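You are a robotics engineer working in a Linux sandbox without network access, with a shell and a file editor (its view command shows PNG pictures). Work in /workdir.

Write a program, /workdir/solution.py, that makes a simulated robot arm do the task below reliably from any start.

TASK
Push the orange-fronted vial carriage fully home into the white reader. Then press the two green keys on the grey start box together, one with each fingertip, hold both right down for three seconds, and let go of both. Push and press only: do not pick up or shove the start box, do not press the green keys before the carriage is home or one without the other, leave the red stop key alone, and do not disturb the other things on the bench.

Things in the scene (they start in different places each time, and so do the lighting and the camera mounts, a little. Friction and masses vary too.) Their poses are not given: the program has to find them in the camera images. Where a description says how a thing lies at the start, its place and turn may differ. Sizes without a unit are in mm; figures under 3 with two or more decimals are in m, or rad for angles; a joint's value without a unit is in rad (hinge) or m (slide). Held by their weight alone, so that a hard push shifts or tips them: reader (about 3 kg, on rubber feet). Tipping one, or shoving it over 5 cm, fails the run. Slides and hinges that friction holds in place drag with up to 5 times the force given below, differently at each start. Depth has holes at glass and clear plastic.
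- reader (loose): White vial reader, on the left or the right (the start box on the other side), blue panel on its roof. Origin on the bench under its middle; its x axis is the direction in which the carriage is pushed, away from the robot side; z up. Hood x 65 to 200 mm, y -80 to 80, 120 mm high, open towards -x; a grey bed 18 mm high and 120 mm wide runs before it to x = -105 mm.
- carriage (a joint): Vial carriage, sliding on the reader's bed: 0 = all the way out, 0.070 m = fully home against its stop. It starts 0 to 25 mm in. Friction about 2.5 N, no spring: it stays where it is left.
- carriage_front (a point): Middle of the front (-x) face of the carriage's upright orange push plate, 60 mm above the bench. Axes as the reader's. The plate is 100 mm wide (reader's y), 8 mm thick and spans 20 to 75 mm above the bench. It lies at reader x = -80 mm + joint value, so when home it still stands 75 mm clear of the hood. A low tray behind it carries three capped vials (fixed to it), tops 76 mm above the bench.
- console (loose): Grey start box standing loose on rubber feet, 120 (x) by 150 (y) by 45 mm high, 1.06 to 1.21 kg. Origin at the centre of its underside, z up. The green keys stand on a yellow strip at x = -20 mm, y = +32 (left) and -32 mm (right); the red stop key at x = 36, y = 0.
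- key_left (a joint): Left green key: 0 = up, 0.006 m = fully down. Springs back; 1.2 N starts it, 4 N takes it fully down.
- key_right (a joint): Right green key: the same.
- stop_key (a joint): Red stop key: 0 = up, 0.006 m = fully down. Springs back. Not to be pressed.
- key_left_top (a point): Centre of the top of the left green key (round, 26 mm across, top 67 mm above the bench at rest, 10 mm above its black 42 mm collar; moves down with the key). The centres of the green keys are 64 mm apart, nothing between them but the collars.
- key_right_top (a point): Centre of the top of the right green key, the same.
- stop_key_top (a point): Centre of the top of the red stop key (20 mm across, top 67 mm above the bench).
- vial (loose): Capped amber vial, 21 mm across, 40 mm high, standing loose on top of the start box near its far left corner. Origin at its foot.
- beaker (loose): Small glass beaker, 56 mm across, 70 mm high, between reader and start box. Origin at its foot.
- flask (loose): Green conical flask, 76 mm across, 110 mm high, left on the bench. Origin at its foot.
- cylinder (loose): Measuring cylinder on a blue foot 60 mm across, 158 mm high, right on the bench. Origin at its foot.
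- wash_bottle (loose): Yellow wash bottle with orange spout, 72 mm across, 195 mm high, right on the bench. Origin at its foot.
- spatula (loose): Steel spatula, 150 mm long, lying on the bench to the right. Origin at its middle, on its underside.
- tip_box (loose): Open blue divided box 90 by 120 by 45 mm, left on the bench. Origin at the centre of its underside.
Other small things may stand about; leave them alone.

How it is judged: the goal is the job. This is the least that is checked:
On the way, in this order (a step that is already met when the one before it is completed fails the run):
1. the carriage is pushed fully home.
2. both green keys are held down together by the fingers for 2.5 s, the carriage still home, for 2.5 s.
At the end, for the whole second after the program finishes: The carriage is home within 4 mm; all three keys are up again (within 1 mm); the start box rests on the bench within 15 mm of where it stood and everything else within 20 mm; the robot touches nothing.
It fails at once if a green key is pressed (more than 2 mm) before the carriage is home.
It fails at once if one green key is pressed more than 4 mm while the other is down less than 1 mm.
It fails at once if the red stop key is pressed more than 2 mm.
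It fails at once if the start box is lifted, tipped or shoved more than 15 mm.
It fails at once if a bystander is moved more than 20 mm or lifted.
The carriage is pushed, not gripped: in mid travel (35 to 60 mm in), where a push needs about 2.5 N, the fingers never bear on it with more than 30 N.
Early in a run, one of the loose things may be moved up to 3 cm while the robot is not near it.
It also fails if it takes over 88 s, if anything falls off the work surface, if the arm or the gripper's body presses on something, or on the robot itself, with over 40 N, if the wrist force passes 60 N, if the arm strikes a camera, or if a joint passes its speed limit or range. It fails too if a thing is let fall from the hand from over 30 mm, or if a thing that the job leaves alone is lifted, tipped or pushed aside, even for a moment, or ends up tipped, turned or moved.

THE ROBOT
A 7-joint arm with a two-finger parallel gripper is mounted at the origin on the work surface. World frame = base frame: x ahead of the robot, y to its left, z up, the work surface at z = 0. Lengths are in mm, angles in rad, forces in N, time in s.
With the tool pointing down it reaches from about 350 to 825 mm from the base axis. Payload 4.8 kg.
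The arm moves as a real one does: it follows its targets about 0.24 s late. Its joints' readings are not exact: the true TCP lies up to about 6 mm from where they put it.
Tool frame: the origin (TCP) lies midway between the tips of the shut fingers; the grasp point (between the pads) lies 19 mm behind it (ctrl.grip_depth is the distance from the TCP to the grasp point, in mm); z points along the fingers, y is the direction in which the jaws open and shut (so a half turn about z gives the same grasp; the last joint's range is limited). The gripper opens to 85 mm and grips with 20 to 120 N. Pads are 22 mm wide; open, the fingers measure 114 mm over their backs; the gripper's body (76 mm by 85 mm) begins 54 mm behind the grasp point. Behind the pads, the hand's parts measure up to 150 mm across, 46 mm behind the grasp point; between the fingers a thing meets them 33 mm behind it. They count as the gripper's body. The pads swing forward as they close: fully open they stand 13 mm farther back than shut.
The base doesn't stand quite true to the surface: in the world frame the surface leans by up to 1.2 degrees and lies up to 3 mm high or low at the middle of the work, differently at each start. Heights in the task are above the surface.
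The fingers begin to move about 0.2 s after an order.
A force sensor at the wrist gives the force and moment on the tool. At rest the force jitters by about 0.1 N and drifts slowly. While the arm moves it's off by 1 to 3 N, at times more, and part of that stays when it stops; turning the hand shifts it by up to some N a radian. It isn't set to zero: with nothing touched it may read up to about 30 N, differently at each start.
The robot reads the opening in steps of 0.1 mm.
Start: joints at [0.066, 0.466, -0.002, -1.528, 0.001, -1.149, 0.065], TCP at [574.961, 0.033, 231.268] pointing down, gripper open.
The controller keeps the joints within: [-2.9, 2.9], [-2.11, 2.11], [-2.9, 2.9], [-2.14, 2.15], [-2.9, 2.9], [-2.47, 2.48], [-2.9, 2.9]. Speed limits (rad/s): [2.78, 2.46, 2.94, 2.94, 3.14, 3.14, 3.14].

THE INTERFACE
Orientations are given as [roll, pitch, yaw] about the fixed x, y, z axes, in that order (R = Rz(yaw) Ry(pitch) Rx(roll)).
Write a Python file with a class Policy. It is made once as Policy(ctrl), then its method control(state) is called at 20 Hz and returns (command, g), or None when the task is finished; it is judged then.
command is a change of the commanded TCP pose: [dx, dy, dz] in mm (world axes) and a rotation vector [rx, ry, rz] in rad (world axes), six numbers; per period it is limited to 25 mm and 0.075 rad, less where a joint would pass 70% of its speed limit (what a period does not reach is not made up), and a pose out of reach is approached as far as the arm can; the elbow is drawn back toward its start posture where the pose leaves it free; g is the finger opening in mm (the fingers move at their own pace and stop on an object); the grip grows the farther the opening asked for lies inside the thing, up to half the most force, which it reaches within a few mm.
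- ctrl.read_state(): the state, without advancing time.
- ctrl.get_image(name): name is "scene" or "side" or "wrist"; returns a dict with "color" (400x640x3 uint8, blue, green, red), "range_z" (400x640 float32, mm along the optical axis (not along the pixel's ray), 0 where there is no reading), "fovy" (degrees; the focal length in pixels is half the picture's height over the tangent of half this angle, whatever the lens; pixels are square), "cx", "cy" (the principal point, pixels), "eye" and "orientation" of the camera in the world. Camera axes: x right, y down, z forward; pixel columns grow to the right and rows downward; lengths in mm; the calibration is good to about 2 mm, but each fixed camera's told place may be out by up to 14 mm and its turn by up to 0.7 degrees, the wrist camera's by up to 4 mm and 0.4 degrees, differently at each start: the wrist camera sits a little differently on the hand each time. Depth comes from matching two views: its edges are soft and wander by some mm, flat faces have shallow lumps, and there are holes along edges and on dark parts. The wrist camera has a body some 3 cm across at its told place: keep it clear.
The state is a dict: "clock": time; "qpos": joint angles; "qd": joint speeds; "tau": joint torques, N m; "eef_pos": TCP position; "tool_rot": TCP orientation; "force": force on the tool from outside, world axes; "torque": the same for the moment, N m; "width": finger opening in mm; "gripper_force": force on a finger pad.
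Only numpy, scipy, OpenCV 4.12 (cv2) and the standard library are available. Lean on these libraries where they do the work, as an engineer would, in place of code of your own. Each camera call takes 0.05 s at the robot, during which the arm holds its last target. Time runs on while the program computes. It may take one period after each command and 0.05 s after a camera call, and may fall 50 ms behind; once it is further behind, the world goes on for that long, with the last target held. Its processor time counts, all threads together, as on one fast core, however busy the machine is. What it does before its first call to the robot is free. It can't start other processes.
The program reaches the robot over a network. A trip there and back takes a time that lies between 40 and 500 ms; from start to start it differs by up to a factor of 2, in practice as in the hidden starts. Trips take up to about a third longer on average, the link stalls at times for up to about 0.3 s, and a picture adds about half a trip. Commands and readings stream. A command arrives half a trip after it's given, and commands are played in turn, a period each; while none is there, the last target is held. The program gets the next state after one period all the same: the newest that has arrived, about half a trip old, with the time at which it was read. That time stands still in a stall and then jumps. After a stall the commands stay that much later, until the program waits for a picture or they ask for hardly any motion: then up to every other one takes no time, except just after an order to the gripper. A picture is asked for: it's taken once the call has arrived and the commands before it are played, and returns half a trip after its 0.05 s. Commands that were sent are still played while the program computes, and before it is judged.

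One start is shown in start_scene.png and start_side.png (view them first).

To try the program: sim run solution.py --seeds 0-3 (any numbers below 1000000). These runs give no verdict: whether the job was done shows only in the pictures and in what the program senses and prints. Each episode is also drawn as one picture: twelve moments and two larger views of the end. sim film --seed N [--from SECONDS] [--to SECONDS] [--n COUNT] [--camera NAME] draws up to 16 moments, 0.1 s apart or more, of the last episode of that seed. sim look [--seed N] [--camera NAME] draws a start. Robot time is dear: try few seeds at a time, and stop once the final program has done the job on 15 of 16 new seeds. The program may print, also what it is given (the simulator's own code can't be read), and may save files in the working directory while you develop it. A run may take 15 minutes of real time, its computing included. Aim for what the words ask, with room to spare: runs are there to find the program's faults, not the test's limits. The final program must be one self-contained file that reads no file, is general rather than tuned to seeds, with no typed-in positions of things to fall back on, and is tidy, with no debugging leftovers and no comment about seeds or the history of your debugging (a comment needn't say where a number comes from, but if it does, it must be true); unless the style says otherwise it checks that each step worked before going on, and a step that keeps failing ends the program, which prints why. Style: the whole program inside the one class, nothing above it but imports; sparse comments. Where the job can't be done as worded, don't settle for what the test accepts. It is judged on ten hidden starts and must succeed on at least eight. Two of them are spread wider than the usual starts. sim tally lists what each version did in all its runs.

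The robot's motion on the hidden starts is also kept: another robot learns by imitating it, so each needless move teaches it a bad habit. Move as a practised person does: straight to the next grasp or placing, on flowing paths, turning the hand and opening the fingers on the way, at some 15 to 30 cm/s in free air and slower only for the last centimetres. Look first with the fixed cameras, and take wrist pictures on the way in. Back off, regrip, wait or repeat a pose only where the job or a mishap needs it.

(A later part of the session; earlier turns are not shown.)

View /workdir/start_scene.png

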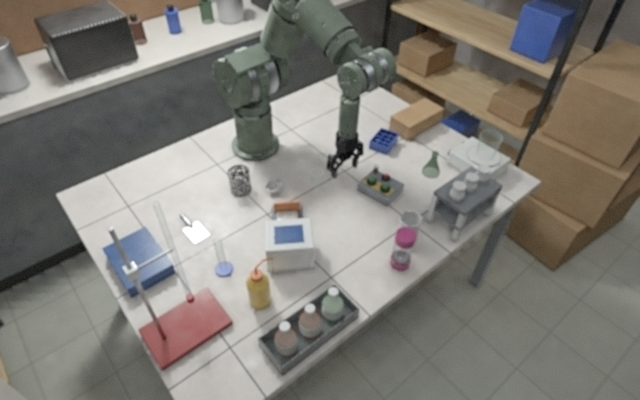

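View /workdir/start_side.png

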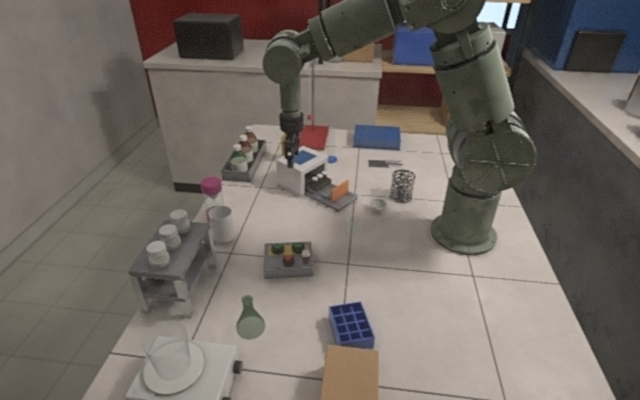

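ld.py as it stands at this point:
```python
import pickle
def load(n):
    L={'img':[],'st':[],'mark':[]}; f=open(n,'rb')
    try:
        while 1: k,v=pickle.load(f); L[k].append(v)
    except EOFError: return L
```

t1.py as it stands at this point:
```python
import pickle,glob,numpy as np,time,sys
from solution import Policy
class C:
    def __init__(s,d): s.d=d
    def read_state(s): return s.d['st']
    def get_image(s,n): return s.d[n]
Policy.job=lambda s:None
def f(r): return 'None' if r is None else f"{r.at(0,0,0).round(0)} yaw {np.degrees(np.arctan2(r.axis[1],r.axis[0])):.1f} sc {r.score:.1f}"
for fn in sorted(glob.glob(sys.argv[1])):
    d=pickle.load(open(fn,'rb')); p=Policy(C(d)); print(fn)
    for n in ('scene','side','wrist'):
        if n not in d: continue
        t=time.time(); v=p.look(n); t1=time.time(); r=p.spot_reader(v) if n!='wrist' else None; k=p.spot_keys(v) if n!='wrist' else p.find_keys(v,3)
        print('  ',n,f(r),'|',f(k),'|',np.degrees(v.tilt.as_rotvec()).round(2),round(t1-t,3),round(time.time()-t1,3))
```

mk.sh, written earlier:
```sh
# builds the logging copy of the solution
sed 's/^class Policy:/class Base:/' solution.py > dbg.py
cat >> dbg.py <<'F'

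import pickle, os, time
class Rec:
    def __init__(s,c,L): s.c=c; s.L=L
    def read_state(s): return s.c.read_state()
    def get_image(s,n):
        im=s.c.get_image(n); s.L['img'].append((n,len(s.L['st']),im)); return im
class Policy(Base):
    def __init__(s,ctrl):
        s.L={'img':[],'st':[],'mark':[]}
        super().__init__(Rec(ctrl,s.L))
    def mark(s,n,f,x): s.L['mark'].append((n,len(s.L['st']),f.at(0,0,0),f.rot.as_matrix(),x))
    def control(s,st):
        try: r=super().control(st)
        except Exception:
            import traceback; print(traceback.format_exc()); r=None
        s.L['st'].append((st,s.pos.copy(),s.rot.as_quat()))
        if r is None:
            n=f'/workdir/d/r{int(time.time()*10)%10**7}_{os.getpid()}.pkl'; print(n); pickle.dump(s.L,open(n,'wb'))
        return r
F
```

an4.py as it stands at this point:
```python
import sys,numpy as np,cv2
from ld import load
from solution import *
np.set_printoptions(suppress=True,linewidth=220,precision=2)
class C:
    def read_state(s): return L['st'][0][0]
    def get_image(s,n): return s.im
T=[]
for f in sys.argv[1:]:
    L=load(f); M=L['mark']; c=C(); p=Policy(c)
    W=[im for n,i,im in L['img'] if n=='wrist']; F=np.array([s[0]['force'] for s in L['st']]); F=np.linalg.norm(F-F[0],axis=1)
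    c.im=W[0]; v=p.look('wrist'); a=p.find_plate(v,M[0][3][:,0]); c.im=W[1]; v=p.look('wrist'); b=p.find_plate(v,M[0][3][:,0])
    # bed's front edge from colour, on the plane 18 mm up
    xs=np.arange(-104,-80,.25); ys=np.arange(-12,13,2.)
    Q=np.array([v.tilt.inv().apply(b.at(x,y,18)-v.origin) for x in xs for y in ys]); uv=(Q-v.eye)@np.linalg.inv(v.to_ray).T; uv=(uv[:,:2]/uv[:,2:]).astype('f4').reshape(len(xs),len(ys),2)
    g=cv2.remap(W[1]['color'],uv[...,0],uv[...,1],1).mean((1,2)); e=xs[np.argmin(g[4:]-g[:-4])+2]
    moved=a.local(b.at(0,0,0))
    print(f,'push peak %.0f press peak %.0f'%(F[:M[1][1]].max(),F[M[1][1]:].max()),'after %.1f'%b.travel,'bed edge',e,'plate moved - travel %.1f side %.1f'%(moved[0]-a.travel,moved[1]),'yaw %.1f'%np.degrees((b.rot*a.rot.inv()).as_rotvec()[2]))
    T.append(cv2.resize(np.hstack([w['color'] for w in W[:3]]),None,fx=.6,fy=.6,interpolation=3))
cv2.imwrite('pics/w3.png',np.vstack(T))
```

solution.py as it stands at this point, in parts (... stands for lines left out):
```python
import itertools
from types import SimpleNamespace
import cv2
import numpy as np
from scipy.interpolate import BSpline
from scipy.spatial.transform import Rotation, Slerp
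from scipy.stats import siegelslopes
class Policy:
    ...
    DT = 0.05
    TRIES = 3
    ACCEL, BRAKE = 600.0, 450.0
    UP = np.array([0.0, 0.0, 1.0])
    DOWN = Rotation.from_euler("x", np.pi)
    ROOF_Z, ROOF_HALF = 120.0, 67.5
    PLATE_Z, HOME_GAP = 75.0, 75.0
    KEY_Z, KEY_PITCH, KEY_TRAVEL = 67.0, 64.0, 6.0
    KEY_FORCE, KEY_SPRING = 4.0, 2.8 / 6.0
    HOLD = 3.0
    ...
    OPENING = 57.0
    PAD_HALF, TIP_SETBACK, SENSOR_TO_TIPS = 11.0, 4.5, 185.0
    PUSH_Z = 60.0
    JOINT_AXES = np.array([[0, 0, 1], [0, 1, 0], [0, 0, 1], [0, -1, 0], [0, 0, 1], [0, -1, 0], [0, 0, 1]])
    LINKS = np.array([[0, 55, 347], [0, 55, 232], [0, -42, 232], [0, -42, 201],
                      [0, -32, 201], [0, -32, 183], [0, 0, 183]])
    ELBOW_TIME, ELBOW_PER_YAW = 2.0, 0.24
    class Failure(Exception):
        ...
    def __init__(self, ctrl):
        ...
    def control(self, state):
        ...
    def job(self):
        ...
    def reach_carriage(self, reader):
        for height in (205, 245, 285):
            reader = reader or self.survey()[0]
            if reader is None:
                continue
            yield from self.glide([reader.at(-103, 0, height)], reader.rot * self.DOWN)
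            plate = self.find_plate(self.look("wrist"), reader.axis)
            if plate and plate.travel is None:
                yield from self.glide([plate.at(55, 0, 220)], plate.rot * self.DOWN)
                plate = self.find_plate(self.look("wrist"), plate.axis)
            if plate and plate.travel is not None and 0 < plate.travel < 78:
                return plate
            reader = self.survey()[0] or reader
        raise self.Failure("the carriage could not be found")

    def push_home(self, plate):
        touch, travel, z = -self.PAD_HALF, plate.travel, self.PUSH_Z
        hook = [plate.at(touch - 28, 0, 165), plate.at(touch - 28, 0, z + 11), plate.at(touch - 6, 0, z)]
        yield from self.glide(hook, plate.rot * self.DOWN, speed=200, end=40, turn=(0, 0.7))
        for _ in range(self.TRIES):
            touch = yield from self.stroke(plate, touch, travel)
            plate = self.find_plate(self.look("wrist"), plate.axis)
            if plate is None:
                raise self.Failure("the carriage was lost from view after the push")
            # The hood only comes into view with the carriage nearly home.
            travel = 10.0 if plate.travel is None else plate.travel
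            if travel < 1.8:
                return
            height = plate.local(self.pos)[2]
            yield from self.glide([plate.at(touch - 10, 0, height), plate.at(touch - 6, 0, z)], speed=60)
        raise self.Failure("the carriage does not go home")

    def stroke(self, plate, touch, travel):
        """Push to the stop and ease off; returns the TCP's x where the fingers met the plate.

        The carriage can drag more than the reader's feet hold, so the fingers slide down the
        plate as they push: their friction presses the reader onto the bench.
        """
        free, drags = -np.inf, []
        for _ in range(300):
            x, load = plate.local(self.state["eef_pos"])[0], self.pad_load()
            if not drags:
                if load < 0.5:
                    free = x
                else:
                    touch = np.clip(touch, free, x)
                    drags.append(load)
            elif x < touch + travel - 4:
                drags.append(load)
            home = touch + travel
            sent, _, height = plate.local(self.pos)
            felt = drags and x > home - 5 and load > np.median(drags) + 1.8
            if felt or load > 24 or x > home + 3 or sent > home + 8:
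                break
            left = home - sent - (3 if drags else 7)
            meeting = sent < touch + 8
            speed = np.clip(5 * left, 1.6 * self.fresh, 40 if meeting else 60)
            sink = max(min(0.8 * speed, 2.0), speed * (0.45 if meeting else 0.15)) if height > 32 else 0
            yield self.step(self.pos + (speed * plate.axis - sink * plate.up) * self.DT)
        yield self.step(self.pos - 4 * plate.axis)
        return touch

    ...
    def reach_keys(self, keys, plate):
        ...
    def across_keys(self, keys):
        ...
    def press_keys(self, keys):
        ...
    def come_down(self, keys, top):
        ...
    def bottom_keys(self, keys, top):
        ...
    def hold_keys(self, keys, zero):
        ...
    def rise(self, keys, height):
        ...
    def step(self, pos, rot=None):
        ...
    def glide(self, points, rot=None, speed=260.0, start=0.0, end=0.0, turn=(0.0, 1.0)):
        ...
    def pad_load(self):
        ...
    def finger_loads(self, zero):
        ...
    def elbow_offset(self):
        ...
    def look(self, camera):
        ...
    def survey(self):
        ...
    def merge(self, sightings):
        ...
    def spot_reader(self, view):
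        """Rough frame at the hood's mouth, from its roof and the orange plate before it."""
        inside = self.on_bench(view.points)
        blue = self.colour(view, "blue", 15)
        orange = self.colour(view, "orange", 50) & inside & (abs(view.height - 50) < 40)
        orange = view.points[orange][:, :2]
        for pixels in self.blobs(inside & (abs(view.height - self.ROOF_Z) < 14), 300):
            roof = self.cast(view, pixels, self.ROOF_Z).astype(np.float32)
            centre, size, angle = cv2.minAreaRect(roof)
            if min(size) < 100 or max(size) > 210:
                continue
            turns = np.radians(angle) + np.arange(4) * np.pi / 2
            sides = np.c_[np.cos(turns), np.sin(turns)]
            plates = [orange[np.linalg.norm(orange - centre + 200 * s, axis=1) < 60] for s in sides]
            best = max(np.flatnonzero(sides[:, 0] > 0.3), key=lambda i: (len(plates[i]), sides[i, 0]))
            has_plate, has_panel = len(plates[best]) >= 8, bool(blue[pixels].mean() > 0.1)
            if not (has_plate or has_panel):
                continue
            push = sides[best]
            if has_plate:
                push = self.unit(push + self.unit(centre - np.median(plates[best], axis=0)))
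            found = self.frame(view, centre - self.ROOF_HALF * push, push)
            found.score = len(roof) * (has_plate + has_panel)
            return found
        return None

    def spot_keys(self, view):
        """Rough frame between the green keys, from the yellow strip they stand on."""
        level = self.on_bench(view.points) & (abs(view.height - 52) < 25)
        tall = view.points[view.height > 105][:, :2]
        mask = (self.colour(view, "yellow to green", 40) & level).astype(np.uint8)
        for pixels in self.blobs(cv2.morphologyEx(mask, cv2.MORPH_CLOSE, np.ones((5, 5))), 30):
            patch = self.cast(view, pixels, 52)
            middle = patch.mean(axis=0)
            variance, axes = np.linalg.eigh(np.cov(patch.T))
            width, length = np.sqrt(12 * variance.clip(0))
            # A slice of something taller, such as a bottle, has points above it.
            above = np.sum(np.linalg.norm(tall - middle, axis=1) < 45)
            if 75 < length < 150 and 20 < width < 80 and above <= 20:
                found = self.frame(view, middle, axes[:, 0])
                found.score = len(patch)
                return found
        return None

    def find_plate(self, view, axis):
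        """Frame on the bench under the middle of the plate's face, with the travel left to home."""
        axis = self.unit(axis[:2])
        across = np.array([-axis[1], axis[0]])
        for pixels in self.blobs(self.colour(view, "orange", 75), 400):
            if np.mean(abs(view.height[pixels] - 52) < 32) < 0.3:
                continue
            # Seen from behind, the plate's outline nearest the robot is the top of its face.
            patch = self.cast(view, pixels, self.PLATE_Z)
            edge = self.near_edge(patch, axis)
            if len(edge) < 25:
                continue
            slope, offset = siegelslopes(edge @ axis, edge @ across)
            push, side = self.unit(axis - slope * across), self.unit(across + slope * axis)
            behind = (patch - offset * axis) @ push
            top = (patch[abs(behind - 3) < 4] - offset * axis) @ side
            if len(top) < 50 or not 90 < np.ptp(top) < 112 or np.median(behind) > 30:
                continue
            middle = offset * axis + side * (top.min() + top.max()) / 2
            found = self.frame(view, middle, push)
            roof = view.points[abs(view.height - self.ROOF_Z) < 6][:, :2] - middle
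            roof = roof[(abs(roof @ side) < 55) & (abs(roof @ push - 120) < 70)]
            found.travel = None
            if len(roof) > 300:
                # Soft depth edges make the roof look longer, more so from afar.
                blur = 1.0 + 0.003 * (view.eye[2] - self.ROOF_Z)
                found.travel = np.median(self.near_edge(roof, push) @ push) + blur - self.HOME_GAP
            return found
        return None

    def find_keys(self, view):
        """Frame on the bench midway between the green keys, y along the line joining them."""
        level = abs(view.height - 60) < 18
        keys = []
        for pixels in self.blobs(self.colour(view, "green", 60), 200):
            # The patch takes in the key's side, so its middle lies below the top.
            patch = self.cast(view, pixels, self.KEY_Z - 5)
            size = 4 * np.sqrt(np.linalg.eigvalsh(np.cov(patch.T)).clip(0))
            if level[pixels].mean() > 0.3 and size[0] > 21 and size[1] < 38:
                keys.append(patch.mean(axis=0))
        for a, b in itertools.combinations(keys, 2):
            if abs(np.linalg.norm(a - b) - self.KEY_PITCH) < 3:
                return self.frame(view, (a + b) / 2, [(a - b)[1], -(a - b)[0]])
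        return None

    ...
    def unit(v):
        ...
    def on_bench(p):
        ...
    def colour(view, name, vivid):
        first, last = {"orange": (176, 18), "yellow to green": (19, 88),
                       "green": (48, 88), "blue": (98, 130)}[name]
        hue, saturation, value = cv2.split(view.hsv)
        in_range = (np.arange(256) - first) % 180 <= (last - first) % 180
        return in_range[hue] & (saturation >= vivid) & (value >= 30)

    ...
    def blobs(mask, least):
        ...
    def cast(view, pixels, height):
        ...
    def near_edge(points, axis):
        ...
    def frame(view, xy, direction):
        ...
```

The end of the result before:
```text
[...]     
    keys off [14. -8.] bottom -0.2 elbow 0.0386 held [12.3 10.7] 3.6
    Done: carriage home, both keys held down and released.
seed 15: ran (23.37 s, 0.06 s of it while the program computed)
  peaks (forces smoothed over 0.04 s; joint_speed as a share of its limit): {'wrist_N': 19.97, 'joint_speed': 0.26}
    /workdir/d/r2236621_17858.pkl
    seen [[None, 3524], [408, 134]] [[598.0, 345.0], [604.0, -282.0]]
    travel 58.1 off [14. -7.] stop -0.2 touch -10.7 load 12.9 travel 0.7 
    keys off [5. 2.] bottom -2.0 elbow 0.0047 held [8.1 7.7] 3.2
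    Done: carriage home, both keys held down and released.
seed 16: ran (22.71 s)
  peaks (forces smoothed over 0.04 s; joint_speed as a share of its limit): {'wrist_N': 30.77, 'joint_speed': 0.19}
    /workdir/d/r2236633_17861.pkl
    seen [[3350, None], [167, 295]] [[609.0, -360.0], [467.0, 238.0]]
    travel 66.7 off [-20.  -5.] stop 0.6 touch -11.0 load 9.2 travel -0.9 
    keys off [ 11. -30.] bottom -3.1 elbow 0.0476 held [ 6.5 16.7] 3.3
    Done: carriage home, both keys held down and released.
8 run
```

```bash
cd /workdir; cat > an5.py <<'E'
import sys,numpy as np,cv2
from ld import load
from solution import *
np.set_printoptions(suppress=True,linewidth=220,precision=2)
class C:
    def read_state(s): return L['st'][0][0]
    def get_image(s,n): return s.im
L=load('d/r2236580_17852.pkl'); c=C(); p=Policy(c); W=[im for n,i,im in L['img'] if n=='wrist']; T=[]
for im in W[2:4]:
    c.im=im; v=p.look('wrist'); m=p.colour(v,'green',60); T.append(np.hstack([im['color'],cv2.merge([m.astype('u1')*255]*3)]))
    for px in p.blobs(m,200):
        P=p.cast(v,px,62); print(len(P),P.mean(0),4*np.sqrt(np.linalg.eigvalsh(np.cov(P.T))),np.nanmedian(v.height[px]),np.median(v.hsv[px],axis=0))
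cv2.imwrite('pics/a.png',np.vstack(T)); T=[]
for f in ('d/r2236165_16940.pkl','d/r2236588_17855.pkl','d/r2236621_17858.pkl','d/r2236162_16939.pkl'):
    L=load(f); R=[]
    for n,i,im in L['img'][:2]:
        c.im=im; v=p.look(n); m=np.zeros((400,640,3),'u1'); m[abs(v.height-120)<14]=90; m[p.colour(v,'yellow to green',40)]=(0,120,0); m[p.colour(v,'yellow to green',40)&(abs(v.height-52)<25)]=(0,255,255)
        x=230 if n=='scene' else 190
        R+=[im['color'][130:300,x:x+220],m[130:300,x:x+220]]
    T.append(cv2.resize(np.hstack(R),None,fx=2,fy=2,interpolation=0))
cv2.imwrite('pics/b.png',np.vstack(T))
E
python3 an5.py
```

View /workdir/pics/a.png

View /workdir/pics/b.png

```text
869 [530.12 285.22] [25.19 27.32] 66.232895 [ 65.  86. 109.]
507 [557.56 339.2 ] [18.32 27.51] 66.25185 [ 65.  73. 121.]
658 [530.19 284.64] [25.56 27.54] 65.9261 [ 65.  88. 108.]
495 [557.65 340.48] [21.36 26.46] 66.05059 [ 66.  77. 117.]
```

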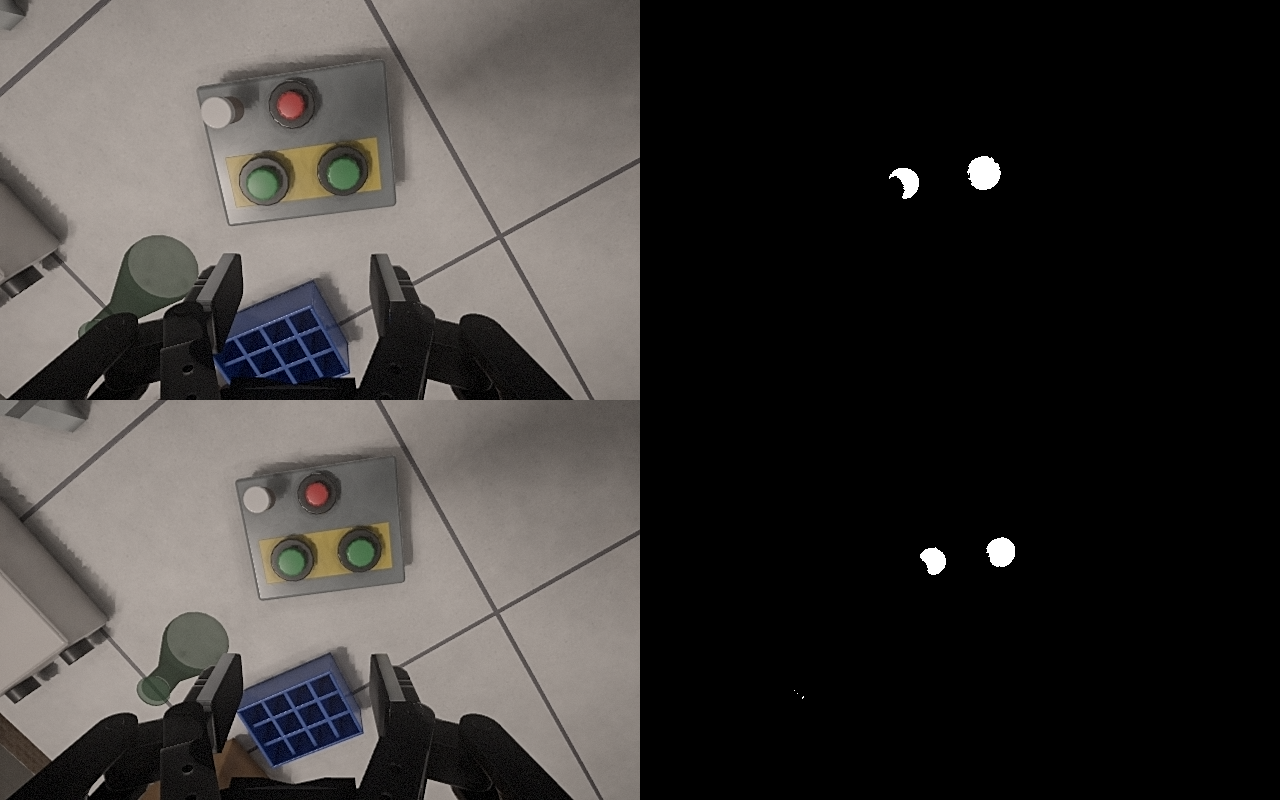

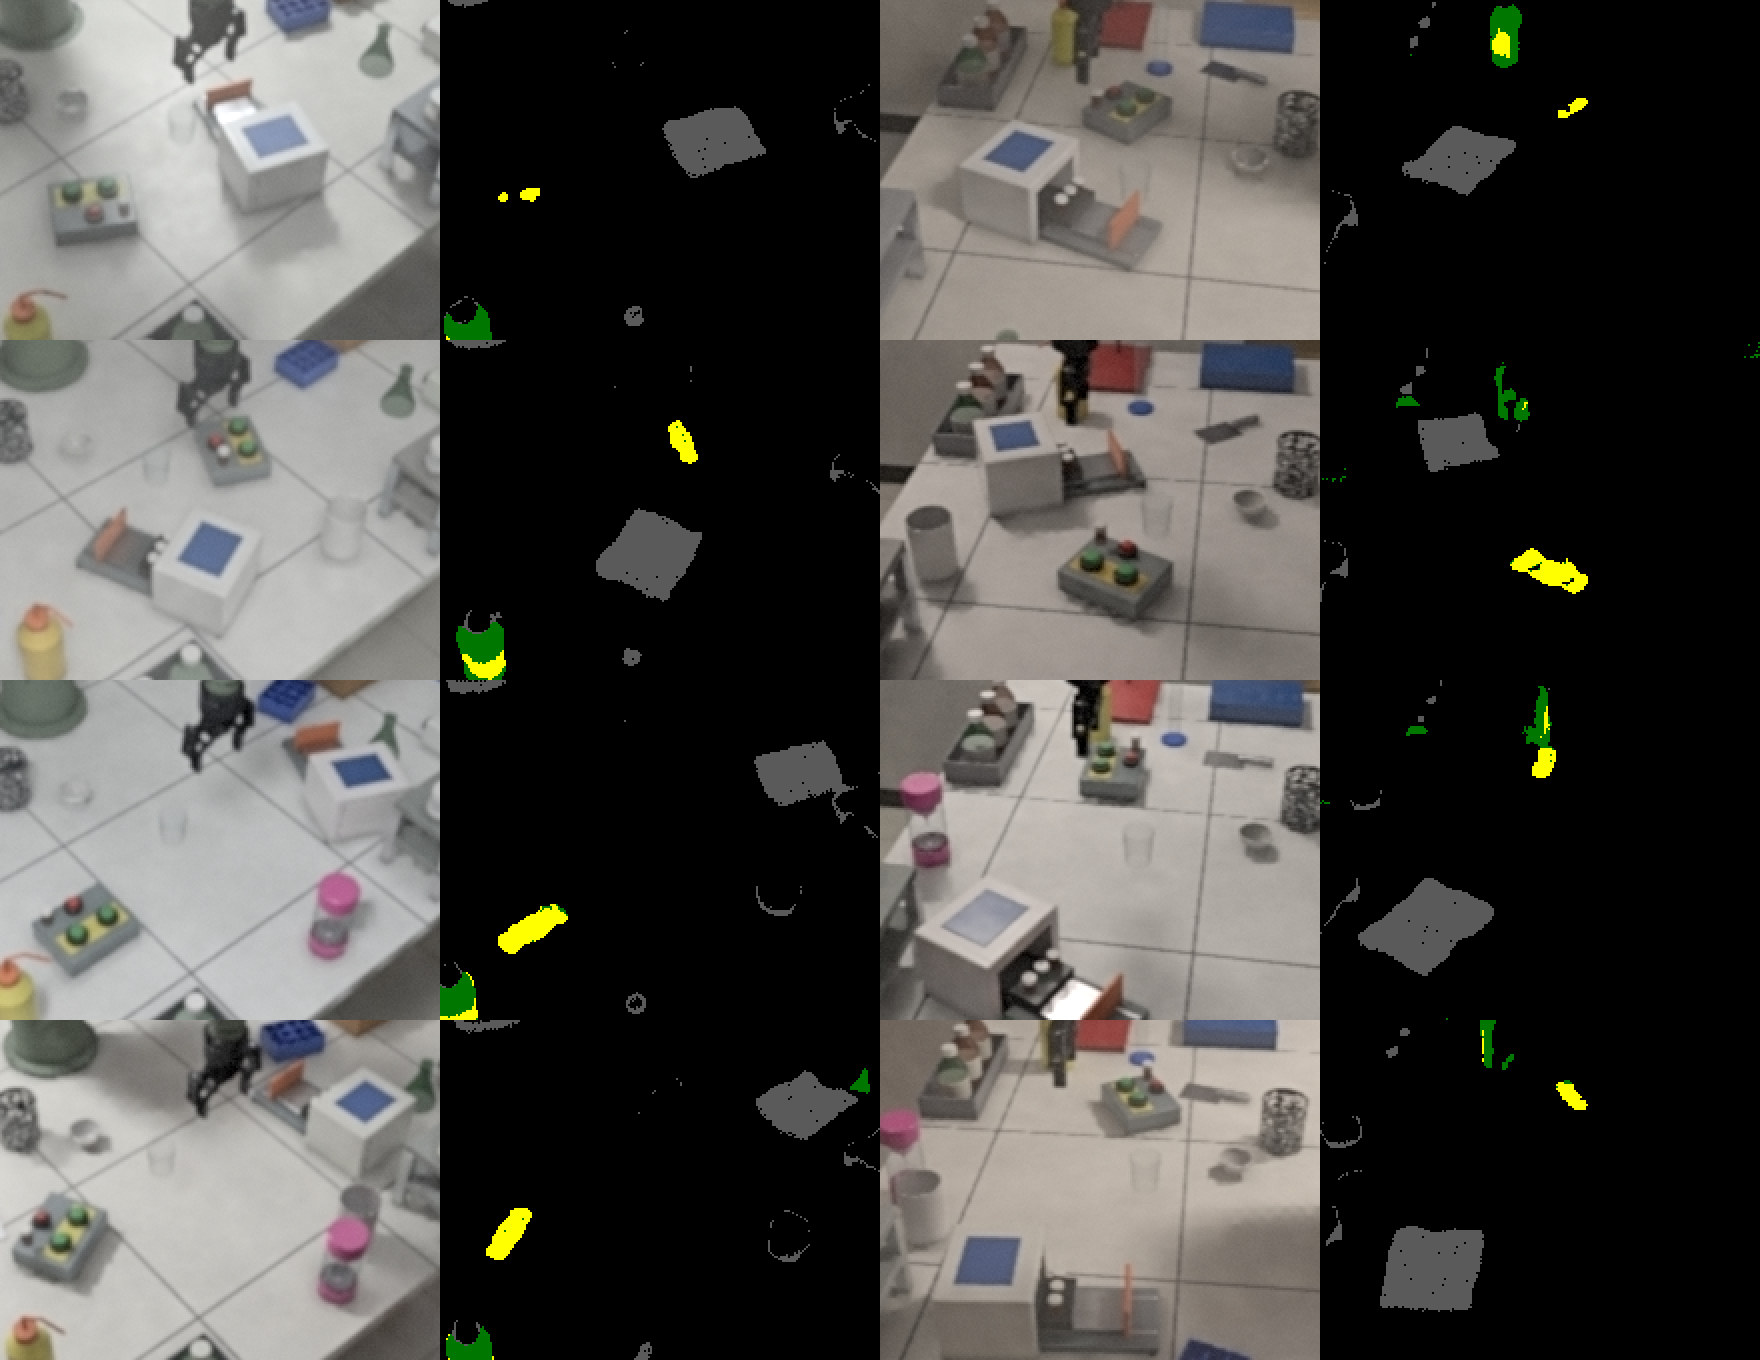

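```bash
cd /workdir; cp solution.py old.py; python3 - <<'E'
s=open('solution.py').read()
s=s.replace('''        return in_range[hue] & (saturation >= vivid) & (value >= 30)''','''        # Glare adds white, so bright pixels are judged by their chroma.
        chroma = saturation * np.maximum(value, np.float32(90)) / 90
        return in_range[hue] & (chroma >= vivid) & (value >= 30)''')
s=s.replace('''        for pixels in self.blobs(inside & (abs(view.height - self.ROOF_Z) < 14), 300):
''','''        high = (inside & (abs(view.height - self.ROOF_Z) < 14)).astype(np.uint8)
        for pixels in self.blobs(cv2.medianBlur(high, 5), 300):
''')
s=s.replace("tall = view.points[view.height > 105][:, :2]","tall = view.points[abs(view.height - 140) < 35][:, :2]")
s=s.replace('"yellow to green", 40','"yellow to green", 34').replace('"green", 60','"green", 48').replace('"orange", 75','"orange", 80').replace('"orange", 50','"orange", 55').replace('"blue", 15','"blue", 20').replace("np.median(behind) > 30","np.median(behind) > 45")
open('solution.py','w').write(s)
s=open('mk.sh').read().replace("r and s.rough[1].local","r and s.rough[1] and s.rough[1].local").replace("r.travel>30:","r.travel>30 and s.rough[0]:");open('mk.sh','w').write(s)
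E
cat > replay.py <<'E'
import sys,glob,numpy as np,cv2,pickle,solution,old
from ld import load
np.set_printoptions(suppress=True,linewidth=220,precision=1)
class C:
    def read_state(s): return L['st'][0][0]
    def get_image(s,n): return s.im
done=set(); c=C()
for f in sorted(glob.glob('d/r*'))[::-1]:
    try: L=load(f); L['mark'][0]
    except Exception: continue
    key=round(L['img'][0][2]['eye'][0],2)
    if key in done: continue
    done.add(key); p=solution.Policy(c); o=old.Policy(c); V=[]; M=L['mark']
    for n,i,im in L['img']: c.im=im; V.append((n,p.look(n)))
    W=[v for n,v in V if n=='wrist']; ax=M[0][3][:,0]
    a=p.find_plate(W[0],ax); b=p.find_plate(W[1],ax); k=p.find_keys(W[2]); a0=o.find_plate(W[0],ax); k0=o.find_keys(W[2])
    out=f[2:]+' '
    yaw=lambda r,t:((np.degrees((r.rot*t.rot.inv()).as_rotvec()[2])+90)%180-90)
    for n,v in V[:2]:
        r=p.spot_reader(v); out+=('R%4d %4d %3d°|'%(*r.local(a.at(a.travel+75,0,0))[:2],yaw(r,a)) if r else 'R     None     |')
    for n,v in V[:2]:
        r=p.spot_keys(v); out+=('K%4d %4d %3d° %3d|'%(*r.local(k.at(0,0,0))[:2],yaw(r,k),r.score) if r else 'K     None         |')
    sz=[(P.mean(0),4*np.sqrt(np.linalg.eigvalsh(np.cov(P.T)))) for P in (p.cast(W[2],px,62) for px in p.blobs(p.colour(W[2],'green',48),200))]
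    print(out,'dplate',a0.local(a.at(0,0,0))[:2],'after %.1f'%b.travel,'dkeys',k0 and k0.local(k.at(0,0,0))[:2],'pitch %.1f'%min(abs(np.linalg.norm(x[0]-y[0])-64) for x in sz for y in sz),[s[1].round().tolist() for s in sz])
E
python3 replay.py; python3 t1.py 'd/p*.pkl' 2>&1 | head -0
```

```text
r2236633_17861.pkl R -19   -2   0°|R     None     |K  23  -27  -6° 191|K   2  -25   0° 430| dplate [-0.8 -0. ] after -0.8 dkeys [-0.4 -0.3] pitch 0.2 [[28.0, 29.0], [26.0, 27.0]]
r2236621_17858.pkl R  -9   -5  -2°|R  13   -7   0°|K   7   -2   0° 460|K  -4   20   0° 181| dplate [ 0. -0.] after 0.7 dkeys [-0.1  0.3] pitch 0.0 [[28.0, 30.0], [28.0, 29.0]]
r2236588_17855.pkl R  -8   -8  -2°|R -19   -6   0°|K  14    0  -1° 236|K  13  -11  -2° 481| dplate [-0.1 -0.5] after 0.7 dkeys [ 0.1 -0.3] pitch 0.2 [[29.0, 30.0], [28.0, 30.0]]
r2236580_17852.pkl R  -8    1   0°|R   5  -14   2°|K  11    4   1° 264|K  -4   10   1° 607| dplate [ 0. -0.] after -0.2 dkeys None pitch 0.4 [[27.0, 28.0], [25.0, 28.0]]
r2236165_16940.pkl R -23  -13  -1°|R  10  -34   2°|K  19    0   1° 199|K  -9   36   0° 129| dplate [-1.4 -0.4] after 0.3 dkeys [0.1 0.1] pitch 0.6 [[28.0, 29.0], [28.0, 28.0]]
r2236162_16939.pkl R   5   21   0°|R -18  -16   0°|K  -5  -18   1° 379|K  32   11  -1° 190| dplate [-0.  0.] after -0.1 dkeys [ 0.6 -0.1] pitch 0.3 [[28.0, 29.0], [28.0, 29.0]]
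r2236160_16941.pkl R -18    8   0°|R     None     |K  19   -9   1° 234|K  11   18   1° 401| dplate [-0.3 -0.3] after -0.1 dkeys [-0.  -0.1] pitch 0.2 [[31.0, 69.0], [28.0, 31.0], [27.0, 30.0]]
Traceback (most recent call last):
  File "/workdir/replay.py", line 20, in <module>
    r=p.spot_reader(v); out+=('R%4d %4d %3d°|'%(*r.local(a.at(a.travel+75,0,0))[:2],yaw(r,a)) if r else 'R     None     |')
                                                              ~~~~~~~~^~~
TypeError: unsupported operand type(s) for +: 'NoneType' and 'int'
```

```bash
cd /workdir; cat > an6.py <<'E'
import sys,glob,numpy as np,cv2,solution,old
from ld import load
class C:
    def read_state(s): return L['st'][0][0]
    def get_image(s,n): return s.im
done=set(); c=C(); T=[]
for f in sorted(glob.glob('d/r*'))[::-1]:
    try: L=load(f); L['mark'][0]
    except Exception: continue
    key=round(L['img'][0][2]['eye'][0],2)
    if key in done: continue
    done.add(key); p=solution.Policy(c); o=old.Policy(c); c.im=L['img'][2][2]; v=p.look('wrist'); a=o.find_plate(v,L['mark'][0][3][:,0])
    def samp(x,z):
        Q=np.array([v.tilt.inv().apply(a.at(x,y,z)-v.origin) for y in np.arange(-45,46,3)]); uv=(Q-v.eye)@np.linalg.inv(v.to_ray).T; uv=np.round(uv[:,:2]/uv[:,2:]).astype(int); return v.hsv[uv[:,1],uv[:,0]],uv[15]
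    h,uv=samp(4,75); g,_=samp(-4,75); print(f,'top',np.median(h,0),h[:,1].min(),'front',np.median(g,0),g[:,1].max())
    u,w=uv; sl=np.s_[w-50:w+40,u-75:u+75]
    T.append(np.hstack([c.im['color'][sl]]+[cv2.merge([m[sl].astype('u1')*255]*3) for m in (o.colour(v,'orange',75),p.colour(v,'orange',80))]))
T+=[T[0]*0]*(-len(T)%3); cv2.imwrite('pics/a.png',np.vstack([np.hstack(T[i:i+3]) for i in range(0,len(T),3)]))
E
python3 an6.py
```

View /workdir/pics/a.png

```text
d/r2236633_17861.pkl top [  8. 114. 160.] 95 front [  8.   5. 152.] 8
d/r2236621_17858.pkl top [  8. 136. 138.] 131 front [98.  4. 62.] 14
d/r2236588_17855.pkl top [  9. 134. 144.] 128 front [105.   3.  90.] 8
d/r2236580_17852.pkl top [ 10. 128. 143.] 124 front [ 15.   3. 137.] 11
d/r2236165_16940.pkl top [  9. 131. 134.] 126 front [131.   7. 111.] 21
d/r2236162_16939.pkl top [  8. 134. 156.] 131 front [120.  11.  90.] 18
d/r2236160_16941.pkl top [ 10. 150. 168.] 146 front [ 15.   3. 151.] 51
d/r2236158_16937.pkl top [ 11. 126. 154.] 121 front [ 20.   3. 156.] 6
d/r2234298_12802.pkl top [ 11. 139. 143.] 129 front [15.  3. 73.] 7
d/r2233940_12529.pkl top [  8. 137. 144.] 129 front [130.  15.  88.] 20
d/r2233940_12528.pkl top [ 10. 138. 156.] 132 front [120.  11.  64.] 17
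d/r2233940_12527.pkl top [  9. 121. 136.] 113 front [  9.  11. 118.] 39
d/r2233940_12526.pkl top [ 10. 124. 157.] 106 front [120.  12. 117.] 19
d/r2233021_9974.pkl top [  9. 128. 138.] 118 front [150.   9.  80.] 10
d/r2233021_9972.pkl top [ 11. 152. 143.] 147 front [98. 11. 94.] 16
```

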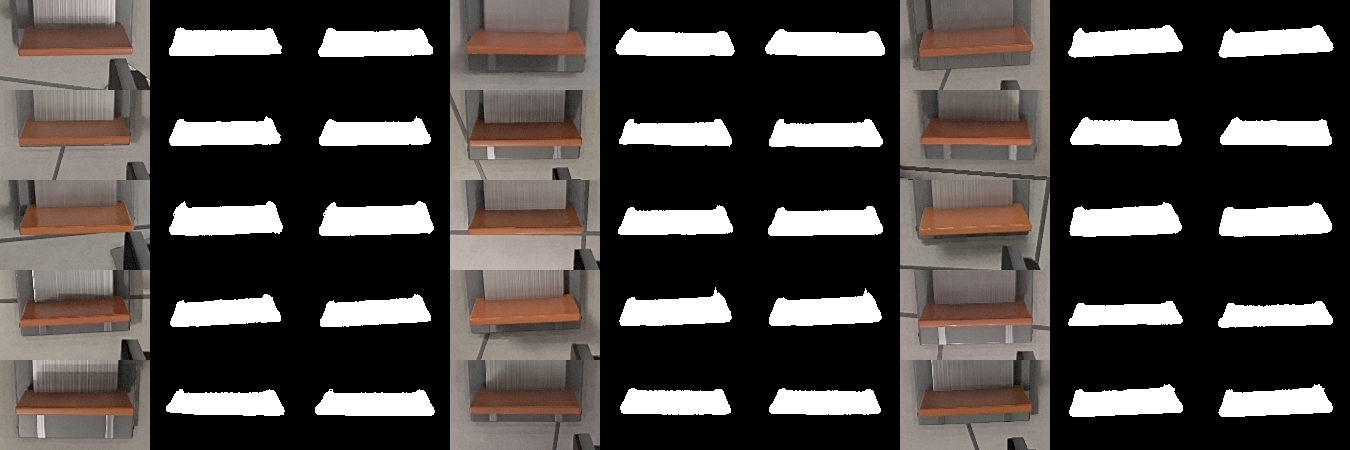

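```bash
cd /workdir; python3 - <<'E'
s=open('solution.py').read()
s=s.replace('"orange", 80','"orange", 105').replace("np.median(behind) > 45","np.median(behind) > 30")
s=s.replace("def find_plate(self, view, axis):","def find_plate(self, view, expected, axis):")
s=s.replace('''            if len(edge) < 25:
                continue''','''            if len(edge) < 25 or np.linalg.norm(edge.mean(axis=0) - expected[:2]) > 100:
                continue''')
s=s.replace('self.look("wrist"), reader.axis)','self.look("wrist"), reader.at(-133, 0, 0), reader.axis)')
s=s.replace('''                plate = self.find_plate(self.look("wrist"), plate.axis)''','''                plate = self.find_plate(self.look("wrist"), plate.at(0, 0, 0), plate.axis)''')
s=s.replace('self.look("wrist"), plate.axis)','self.look("wrist"), self.pos, plate.axis)')
open('solution.py','w').write(s)
s=open('mk.sh').read().replace("find_plate(s,v,a)","find_plate(s,v,e,a)").replace("find_plate(v,a)","find_plate(v,e,a)");open('mk.sh','w').write(s)
s=open('replay.py').read().replace("p.find_plate(W[0],ax); b=p.find_plate(W[1],ax)","p.find_plate(W[0],M[0][2],ax); b=p.find_plate(W[1],M[0][2]+60*ax,ax)");open('replay.py','w').write(s)
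E
python3 replay.py
```

```text
r2236633_17861.pkl R -19   -3   0°|R     None     |K  23  -27  -6° 191|K   2  -25   0° 430| dplate [-0.3 -0.4] after -0.8 dkeys [-0.4 -0.3] pitch 0.2 [[28.0, 29.0], [26.0, 27.0]]
r2236621_17858.pkl R  -9   -5  -2°|R  13   -7   0°|K   7   -2   0° 460|K  -4   20   0° 181| dplate [ 0.9 -0.4] after 0.1 dkeys [-0.1  0.3] pitch 0.0 [[28.0, 30.0], [28.0, 29.0]]
r2236588_17855.pkl R  -8   -8  -2°|R -19   -6   0°|K  14    0  -1° 236|K  13  -11  -2° 481| dplate [ 0.4 -0.4] after 0.3 dkeys [ 0.1 -0.3] pitch 0.2 [[29.0, 30.0], [28.0, 30.0]]
r2236580_17852.pkl R  -8    2   0°|R   5  -14   2°|K  11    4   1° 264|K  -4   10   1° 607| dplate [0.  0.4] after -0.5 dkeys None pitch 0.4 [[27.0, 28.0], [25.0, 28.0]]
r2236165_16940.pkl R -23  -12  -1°|R  10  -33   2°|K  19    0   1° 199|K  -9   36   0° 129| dplate [-0.4 -0. ] after 0.3 dkeys [0.1 0.1] pitch 0.6 [[28.0, 29.0], [28.0, 28.0]]
r2236162_16939.pkl R   5   21   0°|R -18  -16   0°|K  -5  -18   1° 379|K  32   11  -1° 190| dplate [ 0. -0.] after -0.1 dkeys [ 0.6 -0.1] pitch 0.3 [[28.0, 29.0], [28.0, 29.0]]
r2236160_16941.pkl R -18    8   0°|R     None     |K  19   -9   1° 234|K  11   18   1° 401| dplate [0.3 0. ] after -0.1 dkeys [-0.  -0.1] pitch 0.2 [[31.0, 69.0], [28.0, 31.0], [27.0, 30.0]]
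r2236158_16937.pkl R  -8    0   0°|R   1  -32   0°|K  12  -13  -1° 356|K  11   23  -2° 261| dplate [-0. -0.] after -0.3 dkeys [ 0.2 -0.1] pitch 0.5 [[28.0, 29.0], [28.0, 28.0], [12.0, 42.0]]
r2234298_12802.pkl R  -6   -1  -1°|R  -8  -25  -2°|K   7    0   1° 276|K  17   17   0° 393| dplate [ 0.6 -0.4] after 0.5 dkeys [-0.1 -0. ] pitch 0.3 [[28.0, 30.0], [28.0, 30.0]]
r2233940_12529.pkl R -12   19  -1°|R     None     |K -11   15   8° 166|K  11  -14   0° 703| dplate [0.4 0.4] after -1.4 dkeys [-1.1  0.2] pitch 0.3 [[27.0, 28.0], [27.0, 28.0], [27.0, 36.0]]
r2233940_12528.pkl R  -8   16  -1°|R  -7  -17   1°|K -13   -5  -1° 303|K   3  -13   3° 497| dplate [0.8 0.5] after -0.4 dkeys [-0.  -0.1] pitch 0.1 [[28.0, 30.0], [27.0, 30.0]]
r2233940_12527.pkl R   3    5   0°|R  -6   -9   0°|K  -4   -1   0° 234|K   8   -3  -1° 483| dplate [-0.8 -0.1] after -0.7 dkeys [ 0.2 -0.2] pitch 0.1 [[28.0, 29.0], [27.0, 30.0]]
r2233940_12526.pkl R   4   -9  -3°|R   6  -11   0°|K   6    1   1° 296|K   6    3   6° 293| dplate [0.  0.4] after -0.2 dkeys [ 0.4 -0.1] pitch 0.5 [[28.0, 29.0], [27.0, 28.0]]
r2233021_9974.pkl R -15   10   0°|R   1    0   1°|K  15  -11   0° 269|K   3    1   0° 431| dplate [1.  0.5] after -0.5 dkeys [ 0.6 -0.4] pitch 0.1 [[28.0, 28.0], [27.0, 28.0]]
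r2233021_9972.pkl R  -9  -13  -2°|R -10  -31   1°|K   7   12   0° 415|K  23   31   3° 196| dplate [0.4 0.4] after -0.1 dkeys [ 0.1 -0.2] pitch 0.2 [[28.0, 30.0], [28.0, 29.0]]
```

```bash
cd /workdir; sh mk.sh; sed 's/^class Policy(Base):/class Logged(Base):/' dbg.py > fault.py; cat >> fault.py <<'E'
class Policy(Logged):
    def reach_carriage(s,r):
        w=SimpleNamespace(tilt=Rotation.identity(),origin=np.zeros(3))
        return (yield from super().reach_carriage(s.frame(w,r.at(-70,20,0),r.axis)))
    def push_home(s,p):
        p.travel-=9; yield from super().push_home(p)
    def come_down(s,k,top):
        yield from super().come_down(k,top)
        yield s.step(s.pos,s.rot*Rotation.from_euler('x',0.016))
    def press_keys(s,k):
        yield from super().press_keys(k)
        yield from s.glide([k.at(0,0,175)]); r=Base.find_keys(s,s.look('wrist')); print('box moved',k.local(r.at(0,0,0)).round(1))
E
sim run fault.py --seeds 13,17 | grep -v -e printed
```

```text
seed 13: ran (15.58 s)
  peaks (forces smoothed over 0.04 s; joint_speed as a share of its limit): {'wrist_N': 11.03, 'joint_speed': 0.28}
    /workdir/d/r2238007_24012.pkl
    seen [[2892, 1544], [264, 607]] [[634.0, -162.0], [548.0, 322.0]]
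    travel None travel 68.5 off [-3. -1.] stop 3.1 touch -11.0 load 7.1 travel 3.5 stop -3.5 touch -12.2 load 2.4 travel 3.6 stop -3.5 touch -12.2 load 4.9 travel 3.7 Stopped: the carriage does not go home
seed 17: ran (18.64 s)
  peaks (forces smoothed over 0.04 s; joint_speed as a share of its limit): {'wrist_N': 16.13, 'joint_speed': 0.25}
    /workdir/d/r2238015_24011.pkl
    seen [[1904, 3536], [369, 263]] [[551.0, 281.0], [482.0, -292.0]]
    travel None travel 69.9 off [  3. -11.] stop 3.1 touch -12.5 load 10.8 travel 3.1 stop -2.9 touch -14.5 load 5.9 travel 3.1 stop -3.0 touch -14.5 load 10.2 travel 2.9 Stopped: the carriage does not go home
seed 13 drawn, picture: /workdir/pics/film_36_13.png
seed 17 drawn, picture: /workdir/pics/film_36_17.png
2 run
```

```bash
cd /workdir; python3 - <<'E'
s=open('solution.py').read()
s=s.replace("        touch, travel, z = -self.PAD_HALF, plate.travel, self.PUSH_Z\n","        touch, travel, z, drags = -self.PAD_HALF, plate.travel, self.PUSH_Z, []\n")
s=s.replace("self.stroke(plate, touch, travel)","self.stroke(plate, touch, travel, drags)").replace("def stroke(self, plate, touch, travel):","def stroke(self, plate, touch, travel, drags):")
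s=s.replace('''        plate as they push: their friction presses the reader onto the bench.
''','''        plate as they push: their friction presses the reader onto the bench. The loads felt
        before the stop are added to drags.
''')
a=s.index("        free, drags = -np.inf, []"); b=s.index("            home = touch + travel")
s=s[:a]+'''        free = -np.inf
        for _ in range(300):
            x, load = plate.local(self.state["eef_pos"])[0], self.pad_load()
            if load < 0.5:
                free = x
            elif not drags:
                touch = np.clip(touch, free, x)
                drags.append(load)
            elif x < touch + travel - 4:
                drags.append(load)
'''+s[b:]
open('solution.py','w').write(s)
s=open('mk.sh').read().replace("stroke(s,p,t,tr)","stroke(s,p,t,tr,d)").replace("stroke(p,t,tr)","stroke(p,t,tr,d)");open('mk.sh','w').write(s)
f=open('fault.py').read(); open('fault_tail.txt','w').write(f[f.index('class Policy(Logged)'):])
E
sh mk.sh; sed 's/^class Policy(Base):/class Logged(Base):/' dbg.py | cat - fault_tail.txt > fault.py; sim run fault.py --seeds 13,17 | grep -v -e printed
```

```text
seed 13: ran (53.24 s)
  peaks (forces smoothed over 0.04 s; joint_speed as a share of its limit): {'wrist_N': 28.28, 'joint_speed': 0.35}
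    /workdir/d/r2238483_25729.pkl
    seen [[2892, 1544], [264, 607]] [[634.0, -162.0], [548.0, 322.0]]
    travel None travel 68.5 off [-3. -1.] stop 3.1 touch -11.0 load 7.1 travel 3.5 stop -0.6 touch -11.0 load 9.8 travel -0.3 
    keys off [0. 9.] bottom -2.4 elbow 0.0034 REDO [16.4  4. ] 5.1
    bottom -2.4 elbow -0.0000 REDO [15.2  2.9] 5.1
    bottom -2.5 elbow -0.0002 held [15.7  6.5] 5.0
    box moved [-0.4 -0.2 -0. ]
    Done: carriage home, both keys held down and released.
seed 17: ran (42.52 s)
  peaks (forces smoothed over 0.04 s; joint_speed as a share of its limit): {'wrist_N': 25.68, 'joint_speed': 0.25}
    /workdir/d/r2238481_25730.pkl
    seen [[1904, 3536], [369, 263]] [[551.0, 281.0], [482.0, -292.0]]
    travel None travel 69.9 off [  3. -11.] stop 3.1 touch -12.5 load 10.8 travel 3.1 stop -1.6 touch -12.5 load 14.4 travel -0.1 
    keys off [ -8. -12.] bottom -1.3 elbow 0.0053 REDO [20.5  4.2] 5.0
    bottom -1.5 elbow -0.0002 held [16.  5.] 3.1
    box moved [ 0.2 -0.8 -0.1]
    Done: carriage home, both keys held down and released.
seed 13 drawn, picture: /workdir/pics/film_38_13.png
seed 17 drawn, picture: /workdir/pics/film_38_17.png
2 run
```

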